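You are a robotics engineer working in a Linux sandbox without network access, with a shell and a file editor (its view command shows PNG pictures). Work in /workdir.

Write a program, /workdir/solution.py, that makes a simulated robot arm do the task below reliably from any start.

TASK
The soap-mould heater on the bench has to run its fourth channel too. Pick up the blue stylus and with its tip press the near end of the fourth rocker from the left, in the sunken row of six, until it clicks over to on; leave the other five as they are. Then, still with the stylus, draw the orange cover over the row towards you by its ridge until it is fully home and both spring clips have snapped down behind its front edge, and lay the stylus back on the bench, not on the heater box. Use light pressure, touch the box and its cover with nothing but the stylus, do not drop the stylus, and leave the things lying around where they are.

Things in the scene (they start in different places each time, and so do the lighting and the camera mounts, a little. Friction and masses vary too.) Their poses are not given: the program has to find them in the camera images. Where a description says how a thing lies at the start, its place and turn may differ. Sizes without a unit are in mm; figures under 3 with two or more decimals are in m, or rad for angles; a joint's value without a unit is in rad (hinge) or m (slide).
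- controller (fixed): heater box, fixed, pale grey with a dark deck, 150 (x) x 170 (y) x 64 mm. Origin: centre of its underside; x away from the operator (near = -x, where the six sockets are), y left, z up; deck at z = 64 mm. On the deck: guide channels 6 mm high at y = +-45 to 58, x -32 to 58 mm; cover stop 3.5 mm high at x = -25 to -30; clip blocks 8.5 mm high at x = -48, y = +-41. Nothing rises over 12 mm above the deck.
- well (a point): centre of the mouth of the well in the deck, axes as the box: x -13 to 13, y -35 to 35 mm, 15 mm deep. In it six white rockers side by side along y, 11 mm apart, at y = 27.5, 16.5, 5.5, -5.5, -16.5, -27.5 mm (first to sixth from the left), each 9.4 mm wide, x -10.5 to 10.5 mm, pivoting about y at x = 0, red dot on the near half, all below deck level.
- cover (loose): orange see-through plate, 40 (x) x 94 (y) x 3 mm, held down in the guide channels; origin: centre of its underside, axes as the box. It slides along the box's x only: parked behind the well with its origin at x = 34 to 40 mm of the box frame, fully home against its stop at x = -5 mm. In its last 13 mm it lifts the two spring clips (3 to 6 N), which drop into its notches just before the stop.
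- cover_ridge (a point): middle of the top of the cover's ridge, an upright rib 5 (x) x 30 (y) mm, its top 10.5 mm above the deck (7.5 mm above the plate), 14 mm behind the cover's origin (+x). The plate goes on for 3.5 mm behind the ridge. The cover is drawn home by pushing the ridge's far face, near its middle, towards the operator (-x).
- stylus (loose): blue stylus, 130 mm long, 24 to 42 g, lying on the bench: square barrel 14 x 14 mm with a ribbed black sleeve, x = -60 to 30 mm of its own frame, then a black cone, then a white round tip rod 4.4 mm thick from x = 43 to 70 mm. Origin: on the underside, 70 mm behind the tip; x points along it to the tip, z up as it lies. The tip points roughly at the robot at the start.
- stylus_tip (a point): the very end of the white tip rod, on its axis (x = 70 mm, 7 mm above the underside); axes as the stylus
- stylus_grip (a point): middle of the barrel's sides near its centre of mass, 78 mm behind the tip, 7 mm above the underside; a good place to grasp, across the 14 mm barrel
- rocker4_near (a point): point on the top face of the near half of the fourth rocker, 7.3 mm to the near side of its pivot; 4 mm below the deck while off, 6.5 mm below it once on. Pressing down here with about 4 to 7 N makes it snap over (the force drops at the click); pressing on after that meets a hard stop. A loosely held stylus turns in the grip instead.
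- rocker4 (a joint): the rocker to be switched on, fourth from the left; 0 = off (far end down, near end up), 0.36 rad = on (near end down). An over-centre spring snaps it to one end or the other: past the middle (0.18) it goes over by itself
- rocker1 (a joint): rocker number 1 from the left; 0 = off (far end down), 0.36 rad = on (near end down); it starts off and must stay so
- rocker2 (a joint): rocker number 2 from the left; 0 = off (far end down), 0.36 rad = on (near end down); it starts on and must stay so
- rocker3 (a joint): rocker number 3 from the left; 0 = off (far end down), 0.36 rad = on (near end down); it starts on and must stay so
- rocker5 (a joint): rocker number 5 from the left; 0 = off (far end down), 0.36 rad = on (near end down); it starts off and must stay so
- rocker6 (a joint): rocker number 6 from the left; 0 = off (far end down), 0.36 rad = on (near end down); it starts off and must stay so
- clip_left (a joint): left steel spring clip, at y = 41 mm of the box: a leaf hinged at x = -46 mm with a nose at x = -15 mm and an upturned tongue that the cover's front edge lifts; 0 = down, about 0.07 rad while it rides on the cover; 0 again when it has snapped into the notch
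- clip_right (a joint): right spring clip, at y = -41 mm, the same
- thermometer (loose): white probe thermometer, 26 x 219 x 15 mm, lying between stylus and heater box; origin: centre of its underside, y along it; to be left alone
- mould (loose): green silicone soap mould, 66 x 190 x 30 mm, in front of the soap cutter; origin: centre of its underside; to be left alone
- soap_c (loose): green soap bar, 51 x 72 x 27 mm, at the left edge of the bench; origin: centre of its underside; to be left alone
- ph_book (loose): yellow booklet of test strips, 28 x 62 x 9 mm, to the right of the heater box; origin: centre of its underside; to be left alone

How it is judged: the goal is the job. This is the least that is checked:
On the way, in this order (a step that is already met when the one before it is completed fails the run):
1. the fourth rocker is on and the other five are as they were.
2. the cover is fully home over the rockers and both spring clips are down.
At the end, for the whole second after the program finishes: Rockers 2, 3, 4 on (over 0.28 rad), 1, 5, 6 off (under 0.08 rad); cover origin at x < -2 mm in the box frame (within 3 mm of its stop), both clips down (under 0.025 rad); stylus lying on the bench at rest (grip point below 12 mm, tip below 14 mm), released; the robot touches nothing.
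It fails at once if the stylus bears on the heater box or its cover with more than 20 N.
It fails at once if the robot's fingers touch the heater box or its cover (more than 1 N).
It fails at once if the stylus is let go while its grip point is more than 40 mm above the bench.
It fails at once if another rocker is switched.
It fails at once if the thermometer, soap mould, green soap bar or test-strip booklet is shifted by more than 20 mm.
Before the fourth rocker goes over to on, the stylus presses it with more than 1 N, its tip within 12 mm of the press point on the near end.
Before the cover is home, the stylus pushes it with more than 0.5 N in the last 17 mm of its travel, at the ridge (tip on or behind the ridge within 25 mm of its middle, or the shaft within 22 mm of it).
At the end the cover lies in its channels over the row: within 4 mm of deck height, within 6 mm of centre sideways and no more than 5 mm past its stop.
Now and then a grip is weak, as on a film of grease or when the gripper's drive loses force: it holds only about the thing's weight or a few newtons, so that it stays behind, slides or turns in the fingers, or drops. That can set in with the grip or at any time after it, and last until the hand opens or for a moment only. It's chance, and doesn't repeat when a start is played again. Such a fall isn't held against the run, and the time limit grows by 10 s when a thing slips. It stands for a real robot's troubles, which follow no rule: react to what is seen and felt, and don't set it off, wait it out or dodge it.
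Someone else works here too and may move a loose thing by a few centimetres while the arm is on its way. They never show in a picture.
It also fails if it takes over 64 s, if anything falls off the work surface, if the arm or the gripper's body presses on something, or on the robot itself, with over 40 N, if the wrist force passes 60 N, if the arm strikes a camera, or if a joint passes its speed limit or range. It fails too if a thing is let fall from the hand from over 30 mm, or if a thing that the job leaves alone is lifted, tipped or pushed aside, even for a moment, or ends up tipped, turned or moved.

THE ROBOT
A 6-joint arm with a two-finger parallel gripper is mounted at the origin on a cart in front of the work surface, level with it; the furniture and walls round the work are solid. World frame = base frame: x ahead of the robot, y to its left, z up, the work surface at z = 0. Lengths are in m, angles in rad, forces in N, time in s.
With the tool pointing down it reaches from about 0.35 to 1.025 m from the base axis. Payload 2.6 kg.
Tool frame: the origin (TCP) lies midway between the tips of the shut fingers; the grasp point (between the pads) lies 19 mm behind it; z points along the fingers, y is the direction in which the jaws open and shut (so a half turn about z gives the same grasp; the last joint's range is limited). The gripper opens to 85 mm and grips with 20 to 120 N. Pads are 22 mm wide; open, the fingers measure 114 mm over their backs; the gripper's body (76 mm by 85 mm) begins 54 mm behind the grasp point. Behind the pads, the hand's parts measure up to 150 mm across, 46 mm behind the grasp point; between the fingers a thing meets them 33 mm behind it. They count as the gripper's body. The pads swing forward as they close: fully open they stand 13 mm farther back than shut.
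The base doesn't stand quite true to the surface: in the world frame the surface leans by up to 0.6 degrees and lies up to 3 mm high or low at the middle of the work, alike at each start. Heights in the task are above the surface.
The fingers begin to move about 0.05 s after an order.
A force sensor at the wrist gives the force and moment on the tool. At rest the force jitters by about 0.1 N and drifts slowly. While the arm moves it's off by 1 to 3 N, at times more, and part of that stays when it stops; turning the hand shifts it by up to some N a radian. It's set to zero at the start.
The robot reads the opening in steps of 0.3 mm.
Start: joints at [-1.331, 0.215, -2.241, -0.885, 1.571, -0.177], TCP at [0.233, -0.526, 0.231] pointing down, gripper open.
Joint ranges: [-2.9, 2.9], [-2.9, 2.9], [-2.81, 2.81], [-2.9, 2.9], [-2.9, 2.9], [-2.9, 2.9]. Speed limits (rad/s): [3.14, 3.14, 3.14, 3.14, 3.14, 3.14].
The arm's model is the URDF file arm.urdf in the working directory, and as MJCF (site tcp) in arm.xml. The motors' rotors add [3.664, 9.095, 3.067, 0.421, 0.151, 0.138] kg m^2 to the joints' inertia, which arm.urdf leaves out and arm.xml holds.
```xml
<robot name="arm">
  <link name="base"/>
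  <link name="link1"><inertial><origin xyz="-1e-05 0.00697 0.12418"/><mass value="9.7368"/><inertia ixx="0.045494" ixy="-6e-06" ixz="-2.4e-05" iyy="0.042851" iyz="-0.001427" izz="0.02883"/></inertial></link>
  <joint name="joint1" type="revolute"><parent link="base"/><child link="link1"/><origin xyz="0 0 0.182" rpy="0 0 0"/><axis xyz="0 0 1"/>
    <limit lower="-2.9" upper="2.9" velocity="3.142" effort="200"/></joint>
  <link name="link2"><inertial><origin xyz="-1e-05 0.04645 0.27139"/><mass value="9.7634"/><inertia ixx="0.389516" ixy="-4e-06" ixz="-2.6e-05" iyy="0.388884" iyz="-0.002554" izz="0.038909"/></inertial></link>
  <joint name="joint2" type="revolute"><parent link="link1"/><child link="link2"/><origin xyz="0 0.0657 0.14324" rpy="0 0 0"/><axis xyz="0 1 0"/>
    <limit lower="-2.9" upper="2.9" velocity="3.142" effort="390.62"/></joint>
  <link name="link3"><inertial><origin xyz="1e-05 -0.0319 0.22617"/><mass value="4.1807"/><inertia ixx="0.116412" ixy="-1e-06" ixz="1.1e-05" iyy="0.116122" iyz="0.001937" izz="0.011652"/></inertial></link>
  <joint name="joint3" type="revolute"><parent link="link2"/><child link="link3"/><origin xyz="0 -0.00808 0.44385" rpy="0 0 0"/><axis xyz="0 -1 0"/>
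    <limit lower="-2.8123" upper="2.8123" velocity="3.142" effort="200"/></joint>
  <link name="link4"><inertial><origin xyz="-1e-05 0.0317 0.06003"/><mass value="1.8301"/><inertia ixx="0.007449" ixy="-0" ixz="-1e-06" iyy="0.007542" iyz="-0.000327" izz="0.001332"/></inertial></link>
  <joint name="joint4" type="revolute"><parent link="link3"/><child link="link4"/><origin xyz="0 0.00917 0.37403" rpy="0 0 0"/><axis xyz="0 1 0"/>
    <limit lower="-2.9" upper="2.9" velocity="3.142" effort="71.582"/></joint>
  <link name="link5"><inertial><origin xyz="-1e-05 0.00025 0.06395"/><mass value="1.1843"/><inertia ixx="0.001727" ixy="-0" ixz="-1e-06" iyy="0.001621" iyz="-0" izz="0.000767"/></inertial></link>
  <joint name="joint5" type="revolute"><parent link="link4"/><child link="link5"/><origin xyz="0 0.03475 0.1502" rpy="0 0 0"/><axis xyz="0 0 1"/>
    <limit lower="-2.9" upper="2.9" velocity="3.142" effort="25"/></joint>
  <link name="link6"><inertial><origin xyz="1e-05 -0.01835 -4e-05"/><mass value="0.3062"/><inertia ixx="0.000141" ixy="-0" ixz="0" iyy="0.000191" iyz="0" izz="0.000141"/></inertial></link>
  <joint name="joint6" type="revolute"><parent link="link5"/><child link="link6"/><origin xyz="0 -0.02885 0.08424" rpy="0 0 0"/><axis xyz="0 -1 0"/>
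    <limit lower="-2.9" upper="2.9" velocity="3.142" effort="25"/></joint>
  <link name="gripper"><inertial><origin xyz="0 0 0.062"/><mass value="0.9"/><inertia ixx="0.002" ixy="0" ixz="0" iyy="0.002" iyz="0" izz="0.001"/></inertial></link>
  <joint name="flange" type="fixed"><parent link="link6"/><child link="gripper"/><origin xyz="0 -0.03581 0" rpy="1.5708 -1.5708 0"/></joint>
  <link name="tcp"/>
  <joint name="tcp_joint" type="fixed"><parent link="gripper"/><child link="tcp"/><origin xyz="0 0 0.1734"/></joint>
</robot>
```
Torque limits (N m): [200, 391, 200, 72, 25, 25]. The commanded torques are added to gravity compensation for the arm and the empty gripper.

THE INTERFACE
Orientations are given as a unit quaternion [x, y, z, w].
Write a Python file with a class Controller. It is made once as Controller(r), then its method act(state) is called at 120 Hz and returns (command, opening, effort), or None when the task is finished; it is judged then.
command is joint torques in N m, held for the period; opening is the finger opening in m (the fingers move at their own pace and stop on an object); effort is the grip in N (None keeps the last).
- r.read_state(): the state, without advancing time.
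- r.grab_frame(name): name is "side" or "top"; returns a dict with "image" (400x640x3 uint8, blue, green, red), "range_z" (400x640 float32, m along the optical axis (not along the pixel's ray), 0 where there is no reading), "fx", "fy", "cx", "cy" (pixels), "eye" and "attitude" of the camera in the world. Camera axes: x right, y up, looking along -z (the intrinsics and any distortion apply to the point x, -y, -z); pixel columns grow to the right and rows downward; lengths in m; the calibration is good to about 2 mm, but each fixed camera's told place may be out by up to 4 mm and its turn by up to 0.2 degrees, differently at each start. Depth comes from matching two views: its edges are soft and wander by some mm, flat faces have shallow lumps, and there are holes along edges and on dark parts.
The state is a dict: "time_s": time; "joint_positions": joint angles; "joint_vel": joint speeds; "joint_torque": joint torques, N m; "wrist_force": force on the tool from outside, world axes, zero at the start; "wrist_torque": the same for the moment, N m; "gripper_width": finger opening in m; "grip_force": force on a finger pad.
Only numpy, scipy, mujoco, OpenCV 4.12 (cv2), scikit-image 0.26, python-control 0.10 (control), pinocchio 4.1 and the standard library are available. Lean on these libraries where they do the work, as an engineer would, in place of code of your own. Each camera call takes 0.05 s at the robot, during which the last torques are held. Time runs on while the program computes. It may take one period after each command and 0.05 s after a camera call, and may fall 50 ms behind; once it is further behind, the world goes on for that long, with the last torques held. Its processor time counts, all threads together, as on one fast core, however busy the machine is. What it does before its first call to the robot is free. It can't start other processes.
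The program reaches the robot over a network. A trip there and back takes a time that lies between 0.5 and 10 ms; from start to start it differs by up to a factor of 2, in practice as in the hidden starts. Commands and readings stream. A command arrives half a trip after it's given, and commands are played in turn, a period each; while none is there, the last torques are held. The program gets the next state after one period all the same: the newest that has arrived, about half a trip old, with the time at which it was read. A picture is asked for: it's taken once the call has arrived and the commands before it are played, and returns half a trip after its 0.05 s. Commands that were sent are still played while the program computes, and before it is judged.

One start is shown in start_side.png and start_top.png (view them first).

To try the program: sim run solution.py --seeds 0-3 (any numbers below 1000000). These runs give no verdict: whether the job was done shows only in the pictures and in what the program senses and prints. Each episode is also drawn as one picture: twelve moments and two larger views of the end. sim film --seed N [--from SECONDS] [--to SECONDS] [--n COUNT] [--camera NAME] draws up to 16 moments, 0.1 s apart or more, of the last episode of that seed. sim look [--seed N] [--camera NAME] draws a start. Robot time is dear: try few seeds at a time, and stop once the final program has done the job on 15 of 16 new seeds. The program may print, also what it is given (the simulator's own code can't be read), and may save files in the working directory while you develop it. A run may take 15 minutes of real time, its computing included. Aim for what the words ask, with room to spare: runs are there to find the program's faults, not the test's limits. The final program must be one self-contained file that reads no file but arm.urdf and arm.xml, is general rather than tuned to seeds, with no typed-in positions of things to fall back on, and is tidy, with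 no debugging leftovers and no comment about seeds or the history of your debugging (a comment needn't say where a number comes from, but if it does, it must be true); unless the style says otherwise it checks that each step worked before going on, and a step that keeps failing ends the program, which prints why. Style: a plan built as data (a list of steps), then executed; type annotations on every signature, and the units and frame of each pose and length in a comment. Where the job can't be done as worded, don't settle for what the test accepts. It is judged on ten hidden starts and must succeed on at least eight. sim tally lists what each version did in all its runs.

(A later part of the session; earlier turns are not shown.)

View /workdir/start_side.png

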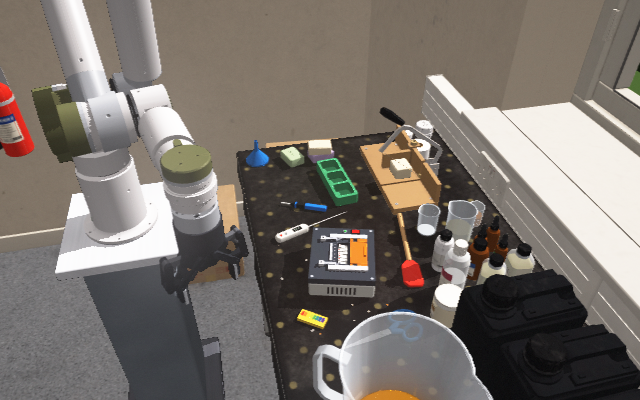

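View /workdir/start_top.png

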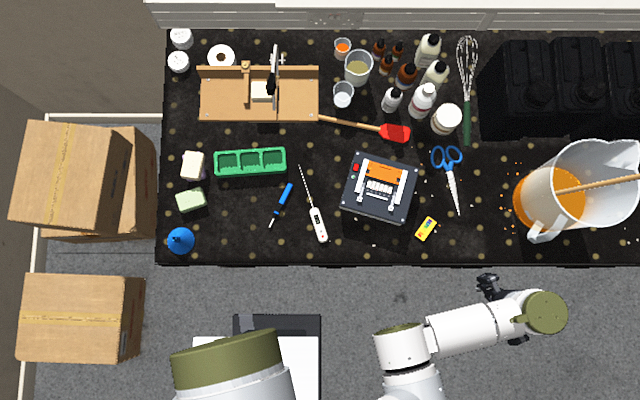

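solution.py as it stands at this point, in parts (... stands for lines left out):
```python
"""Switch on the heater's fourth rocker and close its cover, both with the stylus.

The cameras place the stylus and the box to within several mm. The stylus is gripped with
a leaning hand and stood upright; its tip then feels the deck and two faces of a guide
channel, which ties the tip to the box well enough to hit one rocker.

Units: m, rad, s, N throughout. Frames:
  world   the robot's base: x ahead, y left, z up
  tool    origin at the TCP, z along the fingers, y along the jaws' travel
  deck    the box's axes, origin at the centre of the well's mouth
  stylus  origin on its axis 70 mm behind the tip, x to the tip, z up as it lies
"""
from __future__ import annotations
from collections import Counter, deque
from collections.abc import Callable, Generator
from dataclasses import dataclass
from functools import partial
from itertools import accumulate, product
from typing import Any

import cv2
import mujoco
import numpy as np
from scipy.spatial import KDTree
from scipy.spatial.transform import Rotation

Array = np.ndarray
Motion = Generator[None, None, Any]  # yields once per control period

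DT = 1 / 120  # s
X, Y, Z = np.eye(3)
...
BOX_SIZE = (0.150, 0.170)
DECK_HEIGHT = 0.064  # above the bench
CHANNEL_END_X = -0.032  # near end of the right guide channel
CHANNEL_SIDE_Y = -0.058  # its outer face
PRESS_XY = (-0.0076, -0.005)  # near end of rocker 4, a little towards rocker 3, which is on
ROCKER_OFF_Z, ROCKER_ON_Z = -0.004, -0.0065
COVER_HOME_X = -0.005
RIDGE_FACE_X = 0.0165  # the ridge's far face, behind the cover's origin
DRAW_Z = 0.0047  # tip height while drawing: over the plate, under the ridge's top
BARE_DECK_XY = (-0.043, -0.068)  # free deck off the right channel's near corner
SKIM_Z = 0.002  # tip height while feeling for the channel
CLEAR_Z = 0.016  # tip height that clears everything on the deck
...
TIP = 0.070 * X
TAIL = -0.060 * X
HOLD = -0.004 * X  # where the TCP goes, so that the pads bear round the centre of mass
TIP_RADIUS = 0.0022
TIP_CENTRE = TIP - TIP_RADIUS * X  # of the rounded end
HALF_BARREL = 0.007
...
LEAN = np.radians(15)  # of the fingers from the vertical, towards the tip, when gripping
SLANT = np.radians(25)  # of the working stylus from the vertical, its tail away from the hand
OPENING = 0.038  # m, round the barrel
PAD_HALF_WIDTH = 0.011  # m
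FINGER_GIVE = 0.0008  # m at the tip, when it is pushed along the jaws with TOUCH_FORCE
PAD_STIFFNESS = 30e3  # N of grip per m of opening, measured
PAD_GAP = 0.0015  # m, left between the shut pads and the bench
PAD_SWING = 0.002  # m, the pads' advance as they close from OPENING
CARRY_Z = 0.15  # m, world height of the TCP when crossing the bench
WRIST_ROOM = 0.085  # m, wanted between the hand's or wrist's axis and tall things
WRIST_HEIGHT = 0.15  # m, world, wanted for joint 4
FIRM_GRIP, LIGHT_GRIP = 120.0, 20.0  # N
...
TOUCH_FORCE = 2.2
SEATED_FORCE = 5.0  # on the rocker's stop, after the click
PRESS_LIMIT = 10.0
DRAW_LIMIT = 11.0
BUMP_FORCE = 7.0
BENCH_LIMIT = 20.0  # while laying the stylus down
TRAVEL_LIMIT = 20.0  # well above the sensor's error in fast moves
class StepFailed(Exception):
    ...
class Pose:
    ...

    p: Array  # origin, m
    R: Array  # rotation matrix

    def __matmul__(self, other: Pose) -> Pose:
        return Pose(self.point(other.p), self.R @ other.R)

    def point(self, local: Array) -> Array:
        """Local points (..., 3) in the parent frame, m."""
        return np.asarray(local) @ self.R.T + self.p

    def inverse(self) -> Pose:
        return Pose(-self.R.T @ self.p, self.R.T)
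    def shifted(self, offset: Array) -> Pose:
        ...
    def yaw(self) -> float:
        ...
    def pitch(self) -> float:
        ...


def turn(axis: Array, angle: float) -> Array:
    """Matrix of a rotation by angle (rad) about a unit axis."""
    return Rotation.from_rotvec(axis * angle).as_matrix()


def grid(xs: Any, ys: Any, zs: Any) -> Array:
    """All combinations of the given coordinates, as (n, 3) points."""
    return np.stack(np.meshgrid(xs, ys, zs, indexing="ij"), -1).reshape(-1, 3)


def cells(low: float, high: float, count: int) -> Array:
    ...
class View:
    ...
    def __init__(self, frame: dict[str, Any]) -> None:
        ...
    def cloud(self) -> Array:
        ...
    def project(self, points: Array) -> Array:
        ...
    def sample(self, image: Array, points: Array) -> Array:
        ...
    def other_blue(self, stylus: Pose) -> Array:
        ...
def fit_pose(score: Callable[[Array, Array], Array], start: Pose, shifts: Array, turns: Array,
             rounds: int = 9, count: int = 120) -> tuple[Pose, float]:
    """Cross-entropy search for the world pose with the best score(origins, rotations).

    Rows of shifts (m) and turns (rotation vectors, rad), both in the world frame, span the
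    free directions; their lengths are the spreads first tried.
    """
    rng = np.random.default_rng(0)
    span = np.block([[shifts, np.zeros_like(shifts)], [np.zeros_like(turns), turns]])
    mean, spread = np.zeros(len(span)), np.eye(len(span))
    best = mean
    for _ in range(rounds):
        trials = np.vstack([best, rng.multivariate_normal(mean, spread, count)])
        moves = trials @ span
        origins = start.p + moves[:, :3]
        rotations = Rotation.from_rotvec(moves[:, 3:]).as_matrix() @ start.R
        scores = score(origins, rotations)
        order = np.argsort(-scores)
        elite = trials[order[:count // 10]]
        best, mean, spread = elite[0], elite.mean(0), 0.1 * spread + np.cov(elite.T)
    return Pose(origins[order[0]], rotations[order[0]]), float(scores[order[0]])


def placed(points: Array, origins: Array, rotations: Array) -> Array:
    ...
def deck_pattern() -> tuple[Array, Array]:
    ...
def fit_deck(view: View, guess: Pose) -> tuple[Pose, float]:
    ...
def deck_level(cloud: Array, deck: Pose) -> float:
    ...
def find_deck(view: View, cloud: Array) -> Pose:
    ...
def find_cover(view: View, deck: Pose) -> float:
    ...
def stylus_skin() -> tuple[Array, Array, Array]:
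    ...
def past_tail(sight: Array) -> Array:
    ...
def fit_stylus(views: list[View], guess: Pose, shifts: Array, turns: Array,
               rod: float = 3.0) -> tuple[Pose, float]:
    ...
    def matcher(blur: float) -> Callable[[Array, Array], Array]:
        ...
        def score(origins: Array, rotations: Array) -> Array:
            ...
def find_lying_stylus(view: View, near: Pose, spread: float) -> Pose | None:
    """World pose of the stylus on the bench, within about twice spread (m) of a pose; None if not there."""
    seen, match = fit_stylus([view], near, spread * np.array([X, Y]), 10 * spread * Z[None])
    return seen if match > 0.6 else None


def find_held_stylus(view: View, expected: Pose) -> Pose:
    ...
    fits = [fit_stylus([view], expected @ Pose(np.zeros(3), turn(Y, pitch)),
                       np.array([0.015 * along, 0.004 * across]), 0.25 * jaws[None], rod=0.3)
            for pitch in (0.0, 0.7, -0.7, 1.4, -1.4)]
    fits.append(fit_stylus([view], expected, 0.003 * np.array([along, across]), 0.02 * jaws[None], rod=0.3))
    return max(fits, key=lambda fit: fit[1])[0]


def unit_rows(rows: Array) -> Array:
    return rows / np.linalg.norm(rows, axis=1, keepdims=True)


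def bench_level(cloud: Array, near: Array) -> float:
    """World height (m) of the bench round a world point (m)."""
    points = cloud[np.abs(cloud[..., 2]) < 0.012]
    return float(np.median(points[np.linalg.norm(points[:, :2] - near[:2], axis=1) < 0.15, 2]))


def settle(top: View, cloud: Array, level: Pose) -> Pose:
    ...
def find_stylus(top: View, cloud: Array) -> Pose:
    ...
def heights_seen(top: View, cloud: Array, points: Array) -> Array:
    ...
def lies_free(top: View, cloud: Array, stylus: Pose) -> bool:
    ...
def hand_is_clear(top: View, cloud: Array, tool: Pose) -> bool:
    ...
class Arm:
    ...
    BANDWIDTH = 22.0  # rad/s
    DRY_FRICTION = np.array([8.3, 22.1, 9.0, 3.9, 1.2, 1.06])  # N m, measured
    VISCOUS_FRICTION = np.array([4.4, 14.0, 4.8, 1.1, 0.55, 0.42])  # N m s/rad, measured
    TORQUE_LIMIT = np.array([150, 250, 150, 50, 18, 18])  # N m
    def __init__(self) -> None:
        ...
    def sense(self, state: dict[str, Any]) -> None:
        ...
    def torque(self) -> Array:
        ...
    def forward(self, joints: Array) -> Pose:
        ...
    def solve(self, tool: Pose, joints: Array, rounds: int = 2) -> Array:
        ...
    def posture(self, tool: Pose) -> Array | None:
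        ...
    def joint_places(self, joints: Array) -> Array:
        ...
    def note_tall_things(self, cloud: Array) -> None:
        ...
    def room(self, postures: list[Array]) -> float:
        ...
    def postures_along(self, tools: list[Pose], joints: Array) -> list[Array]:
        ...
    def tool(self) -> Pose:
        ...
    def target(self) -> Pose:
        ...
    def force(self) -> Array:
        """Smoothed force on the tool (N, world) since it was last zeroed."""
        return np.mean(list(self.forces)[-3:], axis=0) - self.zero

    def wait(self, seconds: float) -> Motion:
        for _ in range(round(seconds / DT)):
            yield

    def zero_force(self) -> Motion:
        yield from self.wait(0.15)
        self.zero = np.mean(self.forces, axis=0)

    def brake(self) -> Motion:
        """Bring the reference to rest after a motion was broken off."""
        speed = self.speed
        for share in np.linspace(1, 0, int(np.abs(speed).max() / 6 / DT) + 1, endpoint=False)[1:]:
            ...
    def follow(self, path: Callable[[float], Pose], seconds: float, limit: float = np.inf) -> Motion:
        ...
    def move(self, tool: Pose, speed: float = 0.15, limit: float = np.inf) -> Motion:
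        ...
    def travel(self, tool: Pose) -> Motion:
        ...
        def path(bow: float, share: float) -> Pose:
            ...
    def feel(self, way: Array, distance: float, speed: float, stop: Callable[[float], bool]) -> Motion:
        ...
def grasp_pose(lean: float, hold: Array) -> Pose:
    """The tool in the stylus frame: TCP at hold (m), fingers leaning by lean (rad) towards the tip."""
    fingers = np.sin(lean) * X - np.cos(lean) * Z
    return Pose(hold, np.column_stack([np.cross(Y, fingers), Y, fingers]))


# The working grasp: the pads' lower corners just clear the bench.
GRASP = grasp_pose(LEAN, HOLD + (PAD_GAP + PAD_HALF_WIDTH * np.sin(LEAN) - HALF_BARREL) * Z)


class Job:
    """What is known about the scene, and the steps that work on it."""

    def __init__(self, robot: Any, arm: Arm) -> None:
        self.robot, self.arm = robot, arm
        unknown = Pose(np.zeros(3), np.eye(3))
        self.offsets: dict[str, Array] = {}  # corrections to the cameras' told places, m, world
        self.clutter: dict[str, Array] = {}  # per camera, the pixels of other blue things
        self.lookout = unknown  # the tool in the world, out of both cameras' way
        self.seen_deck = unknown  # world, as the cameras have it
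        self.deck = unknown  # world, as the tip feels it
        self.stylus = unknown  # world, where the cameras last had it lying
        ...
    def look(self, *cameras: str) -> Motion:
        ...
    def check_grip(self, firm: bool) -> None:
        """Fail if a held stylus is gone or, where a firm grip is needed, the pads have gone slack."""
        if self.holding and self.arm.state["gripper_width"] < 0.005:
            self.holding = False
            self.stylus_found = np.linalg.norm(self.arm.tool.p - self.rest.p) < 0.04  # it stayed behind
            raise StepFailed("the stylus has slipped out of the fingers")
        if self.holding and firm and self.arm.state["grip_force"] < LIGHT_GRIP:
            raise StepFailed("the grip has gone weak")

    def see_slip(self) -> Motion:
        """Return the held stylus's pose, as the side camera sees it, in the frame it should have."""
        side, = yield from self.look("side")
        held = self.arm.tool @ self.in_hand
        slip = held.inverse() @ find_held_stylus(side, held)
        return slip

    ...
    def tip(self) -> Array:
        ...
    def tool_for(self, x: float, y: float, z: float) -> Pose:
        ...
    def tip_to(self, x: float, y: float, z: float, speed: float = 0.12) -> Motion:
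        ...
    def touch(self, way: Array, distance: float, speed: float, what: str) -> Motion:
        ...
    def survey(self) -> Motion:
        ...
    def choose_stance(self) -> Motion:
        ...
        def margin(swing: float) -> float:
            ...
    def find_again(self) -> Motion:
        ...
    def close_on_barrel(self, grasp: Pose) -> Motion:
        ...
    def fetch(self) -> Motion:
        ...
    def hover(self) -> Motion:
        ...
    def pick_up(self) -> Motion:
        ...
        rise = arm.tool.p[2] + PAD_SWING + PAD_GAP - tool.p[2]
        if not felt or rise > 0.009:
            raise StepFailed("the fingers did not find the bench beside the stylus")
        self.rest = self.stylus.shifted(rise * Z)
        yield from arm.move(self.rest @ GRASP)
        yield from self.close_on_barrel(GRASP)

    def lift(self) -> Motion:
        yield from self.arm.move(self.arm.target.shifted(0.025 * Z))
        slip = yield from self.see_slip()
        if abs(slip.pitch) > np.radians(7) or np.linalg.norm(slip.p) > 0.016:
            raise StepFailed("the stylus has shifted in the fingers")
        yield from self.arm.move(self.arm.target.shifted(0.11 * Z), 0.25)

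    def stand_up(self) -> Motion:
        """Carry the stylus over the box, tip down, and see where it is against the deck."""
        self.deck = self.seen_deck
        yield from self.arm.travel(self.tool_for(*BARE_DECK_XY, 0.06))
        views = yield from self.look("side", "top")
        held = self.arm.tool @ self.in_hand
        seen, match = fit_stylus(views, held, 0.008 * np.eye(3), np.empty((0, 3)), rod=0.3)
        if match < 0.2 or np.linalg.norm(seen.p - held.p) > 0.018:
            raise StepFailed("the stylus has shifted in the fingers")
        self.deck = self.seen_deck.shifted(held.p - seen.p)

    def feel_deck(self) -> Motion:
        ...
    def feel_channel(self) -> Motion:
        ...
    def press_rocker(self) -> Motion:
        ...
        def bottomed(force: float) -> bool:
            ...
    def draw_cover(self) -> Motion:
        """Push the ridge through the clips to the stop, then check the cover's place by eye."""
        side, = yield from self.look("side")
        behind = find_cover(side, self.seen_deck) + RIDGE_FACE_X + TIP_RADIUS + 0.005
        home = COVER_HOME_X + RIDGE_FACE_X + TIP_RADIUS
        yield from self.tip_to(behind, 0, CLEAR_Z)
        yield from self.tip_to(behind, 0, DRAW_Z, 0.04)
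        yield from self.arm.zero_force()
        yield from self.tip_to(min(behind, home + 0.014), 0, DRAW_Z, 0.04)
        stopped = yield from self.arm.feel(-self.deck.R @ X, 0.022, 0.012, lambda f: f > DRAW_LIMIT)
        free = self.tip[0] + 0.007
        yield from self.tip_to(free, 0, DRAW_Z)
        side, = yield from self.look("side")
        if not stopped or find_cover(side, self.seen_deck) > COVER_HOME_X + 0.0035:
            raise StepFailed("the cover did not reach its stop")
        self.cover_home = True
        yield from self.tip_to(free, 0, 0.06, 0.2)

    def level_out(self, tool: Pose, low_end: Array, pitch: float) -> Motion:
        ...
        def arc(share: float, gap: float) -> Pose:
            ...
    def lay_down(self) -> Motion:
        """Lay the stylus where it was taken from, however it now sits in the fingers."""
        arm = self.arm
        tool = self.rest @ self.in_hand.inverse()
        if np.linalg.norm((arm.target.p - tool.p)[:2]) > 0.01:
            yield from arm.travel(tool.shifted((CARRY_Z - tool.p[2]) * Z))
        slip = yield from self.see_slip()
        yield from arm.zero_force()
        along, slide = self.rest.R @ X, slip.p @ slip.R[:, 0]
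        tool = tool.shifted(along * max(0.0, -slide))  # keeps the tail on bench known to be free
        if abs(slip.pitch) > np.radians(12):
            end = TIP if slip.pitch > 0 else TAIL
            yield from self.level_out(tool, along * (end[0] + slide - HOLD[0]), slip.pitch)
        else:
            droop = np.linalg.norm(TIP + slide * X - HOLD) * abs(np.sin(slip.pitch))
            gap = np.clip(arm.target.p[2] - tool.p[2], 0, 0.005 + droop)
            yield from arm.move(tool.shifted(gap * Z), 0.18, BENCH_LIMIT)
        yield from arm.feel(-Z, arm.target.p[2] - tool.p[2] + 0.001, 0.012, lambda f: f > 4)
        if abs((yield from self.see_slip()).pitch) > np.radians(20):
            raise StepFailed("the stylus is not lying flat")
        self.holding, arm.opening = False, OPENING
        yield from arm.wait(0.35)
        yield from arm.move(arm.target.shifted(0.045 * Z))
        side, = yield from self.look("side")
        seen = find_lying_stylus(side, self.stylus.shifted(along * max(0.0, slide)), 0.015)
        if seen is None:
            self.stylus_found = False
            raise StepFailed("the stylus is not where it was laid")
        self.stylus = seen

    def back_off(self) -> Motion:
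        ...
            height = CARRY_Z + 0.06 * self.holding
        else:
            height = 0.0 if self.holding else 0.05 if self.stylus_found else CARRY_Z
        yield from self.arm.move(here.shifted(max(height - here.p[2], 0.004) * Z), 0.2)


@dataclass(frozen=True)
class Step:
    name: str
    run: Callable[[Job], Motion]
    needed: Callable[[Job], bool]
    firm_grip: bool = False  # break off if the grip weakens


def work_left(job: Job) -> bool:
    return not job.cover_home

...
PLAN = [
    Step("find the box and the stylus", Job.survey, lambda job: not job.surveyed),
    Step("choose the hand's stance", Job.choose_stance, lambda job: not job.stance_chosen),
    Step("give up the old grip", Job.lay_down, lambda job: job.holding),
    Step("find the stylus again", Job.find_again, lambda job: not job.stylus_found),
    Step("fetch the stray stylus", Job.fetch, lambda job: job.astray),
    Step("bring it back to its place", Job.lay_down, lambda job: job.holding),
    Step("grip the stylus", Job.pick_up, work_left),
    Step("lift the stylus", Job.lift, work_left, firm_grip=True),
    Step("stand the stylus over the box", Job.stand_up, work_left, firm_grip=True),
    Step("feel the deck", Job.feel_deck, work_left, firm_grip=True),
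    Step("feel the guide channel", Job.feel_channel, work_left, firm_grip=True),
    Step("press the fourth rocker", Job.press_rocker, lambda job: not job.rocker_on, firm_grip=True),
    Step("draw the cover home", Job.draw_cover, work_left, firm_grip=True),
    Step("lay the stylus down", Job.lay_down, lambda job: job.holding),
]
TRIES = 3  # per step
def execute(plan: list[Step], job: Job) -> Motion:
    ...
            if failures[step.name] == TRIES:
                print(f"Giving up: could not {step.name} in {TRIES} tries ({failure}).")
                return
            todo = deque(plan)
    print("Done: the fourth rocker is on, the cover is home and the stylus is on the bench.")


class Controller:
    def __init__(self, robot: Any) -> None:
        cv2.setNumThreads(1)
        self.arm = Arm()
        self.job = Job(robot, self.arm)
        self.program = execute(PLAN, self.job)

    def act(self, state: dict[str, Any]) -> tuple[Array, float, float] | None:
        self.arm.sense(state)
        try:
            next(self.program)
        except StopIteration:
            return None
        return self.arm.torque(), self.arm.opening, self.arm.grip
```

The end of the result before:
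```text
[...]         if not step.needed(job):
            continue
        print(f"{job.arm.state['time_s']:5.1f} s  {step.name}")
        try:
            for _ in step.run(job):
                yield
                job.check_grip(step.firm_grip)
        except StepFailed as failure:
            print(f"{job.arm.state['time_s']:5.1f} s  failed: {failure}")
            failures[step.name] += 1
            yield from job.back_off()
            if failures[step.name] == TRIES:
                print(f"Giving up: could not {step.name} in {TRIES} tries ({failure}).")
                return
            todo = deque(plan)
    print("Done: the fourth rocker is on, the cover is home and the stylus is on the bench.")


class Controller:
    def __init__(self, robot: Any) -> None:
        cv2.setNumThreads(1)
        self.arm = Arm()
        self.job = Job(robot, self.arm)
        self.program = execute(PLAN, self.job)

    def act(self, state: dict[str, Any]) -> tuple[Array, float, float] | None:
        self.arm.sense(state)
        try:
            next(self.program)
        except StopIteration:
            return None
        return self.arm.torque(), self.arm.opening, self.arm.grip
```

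```bash
cd /workdir; cat > ed.py <<'E'
s=open('work.py').read()
def rep(a,b):
    global s
    assert s.count(a)==1,(s.count(a),a)
    s=s.replace(a,b)
rep('''a leaning hand and stood upright; its tip then feels the deck and two faces of a guide
channel, which ties the tip to the box well enough to hit one rocker.
''','''a leaning hand and turned tip down; its tip then feels the deck and two faces of a guide
channel, which ties the tip to the box well enough to hit one rocker. If the grip weakens
or the stylus shifts, it is laid down and gripped anew; if it falls, it is fetched back.
''')
rep("rounds: int = 9, count: int = 120","rounds: int, count: int")
rep('''            self.stylus_found = np.linalg.norm(self.arm.tool.p - self.rest.p) < 0.04  # it stayed behind
''','''            stayed_behind = np.linalg.norm(self.arm.tool.p - self.rest.p) < 0.04
            self.stylus_found = stayed_behind and not self.cover_home  # the next grip begins with a look
''')
rep("# keeps the tail on bench known to be free","# keeps the tail within its old, free place")
rep('''        free = self.tip[0] + 0.007
''','''        stopped = stopped and self.tip[0] < home  # the fingers give, so the tip seems past home
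        free = self.tip[0] + 0.007
''')
rep("TRIES = 3","TRIES = 4")
rep('''    def lift(self) -> Motion:
''','''    def lift(self) -> Motion:
        """Raise the stylus a little, check by eye that it came up level, then raise it clear."""
''')
rep('''def unit_rows(rows: Array) -> Array:
    return rows / np.linalg.norm(rows, axis=1, keepdims=True)


''','')
rep('''def grid(xs: Any, ys: Any, zs: Any)''','''def unit_rows(rows: Array) -> Array:
    """The rows scaled to unit length."""
    return rows / np.linalg.norm(rows, axis=1, keepdims=True)


def grid(xs: ArrayLike, ys: ArrayLike, zs: ArrayLike)''')
rep("def point(self, local: Array)","def point(self, local: ArrayLike)")
rep("from scipy.spatial import","from numpy.typing import ArrayLike\nfrom scipy.spatial import")
rep('''class Step:
''','''class Step:
    """One entry of the plan: what it does and when it is called for."""

''')
rep('''class Controller:
''','''class Controller:
    """Advances the plan by one control period per call."""

''')
rep('''float, float] | None:
''','''float, float] | None:
        """Return joint torques (N m), finger opening (m) and grip (N); None once finished."""
''')
rep('''    def zero_force(self) -> Motion:
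''','''    def zero_force(self) -> Motion:
        """Pause, and take the mean wrist force as the new zero."""
''')
rep('''    """What is known about the scene, and the steps that work on it."""
''','''    """What is known about the scene, and the steps that work on it.

    Lengths given to tip_to, tool_for and touch are in m in the deck frame; those given to
    the arm's motions are in m in the world frame.
    """
''')
open('work.py','w').write(s)
s=''.join(l for l in s.splitlines(True) if '# DEV' not in l)
rep('''        slip = held.inverse() @ find_held_stylus(side, held)
        return slip
''','''        return held.inverse() @ find_held_stylus(side, held)
''')
open('solution.py','w').write(s)
E
python ed.py
cat > fault_step.py <<'E'
_g=Job.check_grip;_n=[1]
def _c(s,firm):
    if _n and s.holding and firm and COND(s): _n.pop();raise StepFailed('injected')
    _g(s,firm)
Job.check_grip=_c
E
(cat work.py tail.py; echo "COND=lambda s: abs(s.tip[0]+.0075)<.002 and abs(s.tip[1]+.005)<.002 and -.008<s.tip[2]<-.0066"; cat fault_step.py) > f1.py; (cat work.py tail.py; echo "COND=lambda s: s.rocker_on and .015<s.tip[0]<.02 and s.tip[2]<.008"; cat fault_step.py) > f2.py
sim run f1.py --seeds 10 & sim run f2.py --seeds 11 > f2.txt ; wait; cat f2.txt
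```

```text
seed 10: ran (51.01 s, 0.86 s of it while the program computed)
  peaks (forces smoothed over 0.04 s; joint_speed as a share of its limit): {'wrist_N': 11.02, 'joint_speed': 0.62}
  printed:
    data/log_683160779.pkl
      0.0 s  find the box and the stylus
    deck [ 0.5102 -0.2823  0.0641] [-0.0021  0.0025  0.005 ] -23.85
      0.1 s  choose the hand's stance
    stance 0.0 0.0
      0.3 s  grip the stylus
    lying [-0.0013 -0.001   0.    ] -138.6 0.75
    bench True -0.0006
    width 0.010079999999999999 118.79507910925895
      5.5 s  lift the stylus
    in hand [ 0.0043 -0.      0.0025] -0.6
      6.9 s  stand the stylus over the box
    upright [-0.0004  0.0018 -0.0016] 0.31
      9.0 s  feel the deck
    touch the deck [-42.79 -68.14  -0.97]
     11.3 s  feel the guide channel
    touch the channel's end [-33.54 -54.9    1.72]
    touch the channel's side [-15.09 -60.97   2.22]
     14.7 s  press the fourth rocker
    touch the rocker [-7.08 -5.26 -4.02]
     17.3 s  failed: injected
     18.0 s  give up the old grip
    in hand [0.0027 0.     0.001 ] 0.5
    laid 0.0005
    in hand [0.0044 0.     0.0029] 0.3
    lying [-0.0011  0.0027  0.    ] -139.5 0.75
     23.3 s  grip the stylus
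    lying [ 0.0001 -0.0001  0.    ] -139.5 0.75
    bench True -0.0005
    width 0.010079999999999999 118.73770295642316
     26.2 s  lift the stylus
    in hand [0.0024 0.     0.003 ] -0.4
     27.6 s  stand the stylus over the box
    upright [-0.001   0.0017  0.0004] 0.32
     29.6 s  feel the deck
    touch the deck [-42.81 -68.16  -0.7 ]
     32.0 s  feel the guide channel
    touch the channel's end [-34.37 -55.22   1.82]
    touch the channel's side [-15.1  -60.52   2.23]
     35.3 s  press the fourth rocker
    touch the rocker [-7.35 -5.24 -6.96]
    press True [-6.92 -5.92 -7.79]
     38.8 s  draw the cover home
    draw 0.0615 True [11.34  0.18  5.99]
    cover -0.0046
     44.2 s  lay the stylus down
    in hand [0.0013 0.     0.0012] 0.2
    laid 0.0005
    in hand [ 0.0017 -0.      0.0019] -0.5
    lying [-0.0009  0.0032  0.    ] -140.3 0.77
    Done: the fourth rocker is on, the cover is home and the stylus is on the bench.
seed 10 drawn, picture: /workdir/pics/film_32_10.png
1 run
seed 11: ran (63.77 s, 1.39 s of it while the program computed)
  peaks (forces smoothed over 0.04 s; joint_speed as a share of its limit): {'wrist_N': 10.82, 'joint_speed': 0.5}
  printed:
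    data/log_683160777.pkl
      0.0 s  find the box and the stylus
    deck [ 0.4702 -0.3757  0.0646] [0.0072 0.0042 0.0019] -27.62
      0.1 s  choose the hand's stance
    stance 0.0 0.0
      0.3 s  grip the stylus
    lying [-0.0014 -0.0004  0.    ] 173.1 0.99
    bench True -0.0016
    width 0.010079999999999999 118.73770353835425
      5.6 s  lift the stylus
    in hand [-0.0004  0.      0.0017] -0.8
      6.6 s  failed: the grip has gone weak
      7.1 s  give up the old grip
    in hand [0.0001 0.     0.0026] -0.9
    laid -0.0008
    in hand [0.0007 0.     0.0028] -0.5
    lying [-0.0012  0.      0.    ] 173.2 1.04
     10.1 s  grip the stylus
    lying [0.0001 0.     0.    ] 173.4 1.04
    bench True -0.0016
    width 0.010079999999999999 118.66814374923706
     13.1 s  lift the stylus
     13.2 s  failed: the grip has gone weak
     13.6 s  give up the old grip
    in hand [-0.0024  0.     -0.0001] -2.7
    laid 0.0021
    in hand [-0.0023  0.     -0.0009] -0.4
    lying [-0.0011 -0.0004  0.    ] 172.4 1.08
     16.1 s  grip the stylus
    lying [0.0002 0.0001 0.    ] 172.4 1.08
    bench True -0.0016
    width 0.010079999999999999 118.73223066329956
     19.1 s  lift the stylus
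    in hand [-0.0018  0.      0.0015] -0.4
     20.5 s  stand the stylus over the box
    upright [-0.0017  0.0003  0.0012] 0.3
     22.3 s  feel the deck
    touch the deck [-42.91 -68.43  -2.85]
     24.7 s  feel the guide channel
    touch the channel's end [-33.08 -54.96   1.89]
    touch the channel's side [-15.09 -59.3    2.22]
     28.3 s  press the fourth rocker
    touch the rocker [-7.15 -5.27 -3.9 ]
    press True [-7.51 -5.49 -7.35]
     31.6 s  draw the cover home
     35.1 s  failed: injected
     35.8 s  give up the old grip
    in hand [-0.0006  0.      0.0025] -0.9
    laid 0.0005
    in hand [-0.0014  0.      0.001 ] 0.2
    lying [-0.0002 -0.0001  0.    ] 172.3 1.1
     40.6 s  grip the stylus
    lying [-0.  0.  0.] 172.3 1.1
    bench True -0.0016
    width 0.010079999999999999 118.73411178588867
     43.6 s  lift the stylus
    in hand [-0.0008  0.      0.0004] -1.9
     45.0 s  stand the stylus over the box
    upright [-0.0021  0.0014  0.0004] 0.3
     46.8 s  feel the deck
    touch the deck [-42.83 -68.36  -3.27]
     49.3 s  feel the guide channel
    touch the channel's end [-33.71 -55.16   1.85]
    touch the channel's side [-15.15 -58.4    2.37]
     52.9 s  draw the cover home
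    draw 0.0254 True [11.41  0.17  5.97]
    cover -0.0052
     57.4 s  lay the stylus down
    in hand [-0.0008  0.      0.0021] -0.3
    laid 0.0005
    in hand [-0.0012  0.      0.0009] -0.1
    lying [-0.0015  0.0002  0.    ] 172.2 1.08
    Done: the fourth rocker is on, the cover is home and the stylus is on the bench.
seed 11 drawn, picture: /workdir/pics/film_31_11.png
1 run
```

```bash
cd /workdir; python - <<'E'
for fn in ('work.py','solution.py'):
    s=open(fn).read()
    a="    return seen if match > 0.6 else None"
    assert a in s
    s=s.replace(a,"""    side_on = np.linalg.norm(np.cross(unit_rows((view.camera.p - seen.p)[None])[0], seen.R[:, 0]))
    return seen if match > 0.6 * side_on else None""")
    a="if match < 0.2 or";assert a in s
    s=s.replace(a,"if match < 0.15 or")
    open(fn,'w').write(s)
E
sim run solution.py --seeds 100-107 | grep -v "s  \(find the box\|choose\|lift\|stand\|feel\)"
```

```text
seed 100: ran (29.36 s, 0.4 s of it while the program computed)
  peaks (forces smoothed over 0.04 s; joint_speed as a share of its limit): {'wrist_N': 10.9, 'joint_speed': 0.61}
  printed:
      0.3 s  grip the stylus
     14.2 s  press the fourth rocker
     17.5 s  draw the cover home
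     23.1 s  lay the stylus down
    Done: the fourth rocker is on, the cover is home and the stylus is on the bench.
seed 101: ran (28.9 s, 0.44 s of it while the program computed)
  peaks (forces smoothed over 0.04 s; joint_speed as a share of its limit): {'wrist_N': 11.4, 'joint_speed': 0.61}
  printed:
      0.3 s  grip the stylus
     14.1 s  press the fourth rocker
     17.5 s  draw the cover home
     22.9 s  lay the stylus down
    Done: the fourth rocker is on, the cover is home and the stylus is on the bench.
seed 102: ran (29.72 s, 0.42 s of it while the program computed)
  peaks (forces smoothed over 0.04 s; joint_speed as a share of its limit): {'wrist_N': 10.78, 'joint_speed': 0.62}; upsets: ['stylus was moved 26 mm at 1.6 s']
  printed:
      0.3 s  grip the stylus
     14.5 s  press the fourth rocker
     18.0 s  draw the cover home
     23.5 s  lay the stylus down
    Done: the fourth rocker is on, the cover is home and the stylus is on the bench.
seed 103: ran (30.59 s, 0.46 s of it while the program computed)
  peaks (forces smoothed over 0.04 s; joint_speed as a share of its limit): {'wrist_N': 11.11, 'joint_speed': 0.63}; upsets: ['stylus was moved 18 mm at 1.5 s']
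  printed:
      0.3 s  grip the stylus
     15.4 s  press the fourth rocker
     18.8 s  draw the cover home
     24.3 s  lay the stylus down
    Done: the fourth rocker is on, the cover is home and the stylus is on the bench.
seed 104: ran (34.12 s, 0.59 s of it while the program computed)
  peaks (forces smoothed over 0.04 s; joint_speed as a share of its limit): {'wrist_N': 10.88, 'joint_speed': 0.47}
  printed:
      0.3 s  grip the stylus
      5.2 s  failed: the grip has gone weak
      5.6 s  give up the old grip
      8.0 s  grip the stylus
     19.2 s  press the fourth rocker
     22.6 s  draw the cover home
     28.0 s  lay the stylus down
    Done: the fourth rocker is on, the cover is home and the stylus is on the bench.
seed 105: ran (29.82 s, 0.44 s of it while the program computed)
  peaks (forces smoothed over 0.04 s; joint_speed as a share of its limit): {'wrist_N': 10.96, 'joint_speed': 0.63}; upsets: ['stylus was moved 29 mm at 1.7 s']
  printed:
      0.3 s  grip the stylus
     14.9 s  press the fourth rocker
     18.3 s  draw the cover home
     23.8 s  lay the stylus down
    Done: the fourth rocker is on, the cover is home and the stylus is on the bench.
seed 106: ran (29.01 s, 0.44 s of it while the program computed)
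  peaks (forces smoothed over 0.04 s; joint_speed as a share of its limit): {'wrist_N': 10.87, 'joint_speed': 0.58}
  printed:
      0.3 s  grip the stylus
     14.0 s  press the fourth rocker
     17.4 s  draw the cover home
     23.0 s  lay the stylus down
    Done: the fourth rocker is on, the cover is home and the stylus is on the bench.
seed 107: ran (28.93 s, 0.44 s of it while the program computed)
  peaks (forces smoothed over 0.04 s; joint_speed as a share of its limit): {'wrist_N': 11.25, 'joint_speed': 0.59}
  printed:
      0.3 s  grip the stylus
     14.2 s  press the fourth rocker
     17.6 s  draw the cover home
     23.1 s  lay the stylus down
    Done: the fourth rocker is on, the cover is home and the stylus is on the bench.
seed 100 drawn, picture: /workdir/pics/film_40_100.png
seed 101 drawn, picture: /workdir/pics/film_40_101.png
seed 102 drawn, picture: /workdir/pics/film_40_102.png
seed 103 drawn, picture: /workdir/pics/film_40_103.png
seed 104 drawn, picture: /workdir/pics/film_40_104.png
seed 105 drawn, picture: /workdir/pics/film_40_105.png
seed 106 drawn, picture: /workdir/pics/film_40_106.png
seed 107 drawn, picture: /workdir/pics/film_40_107.png
8 run
```

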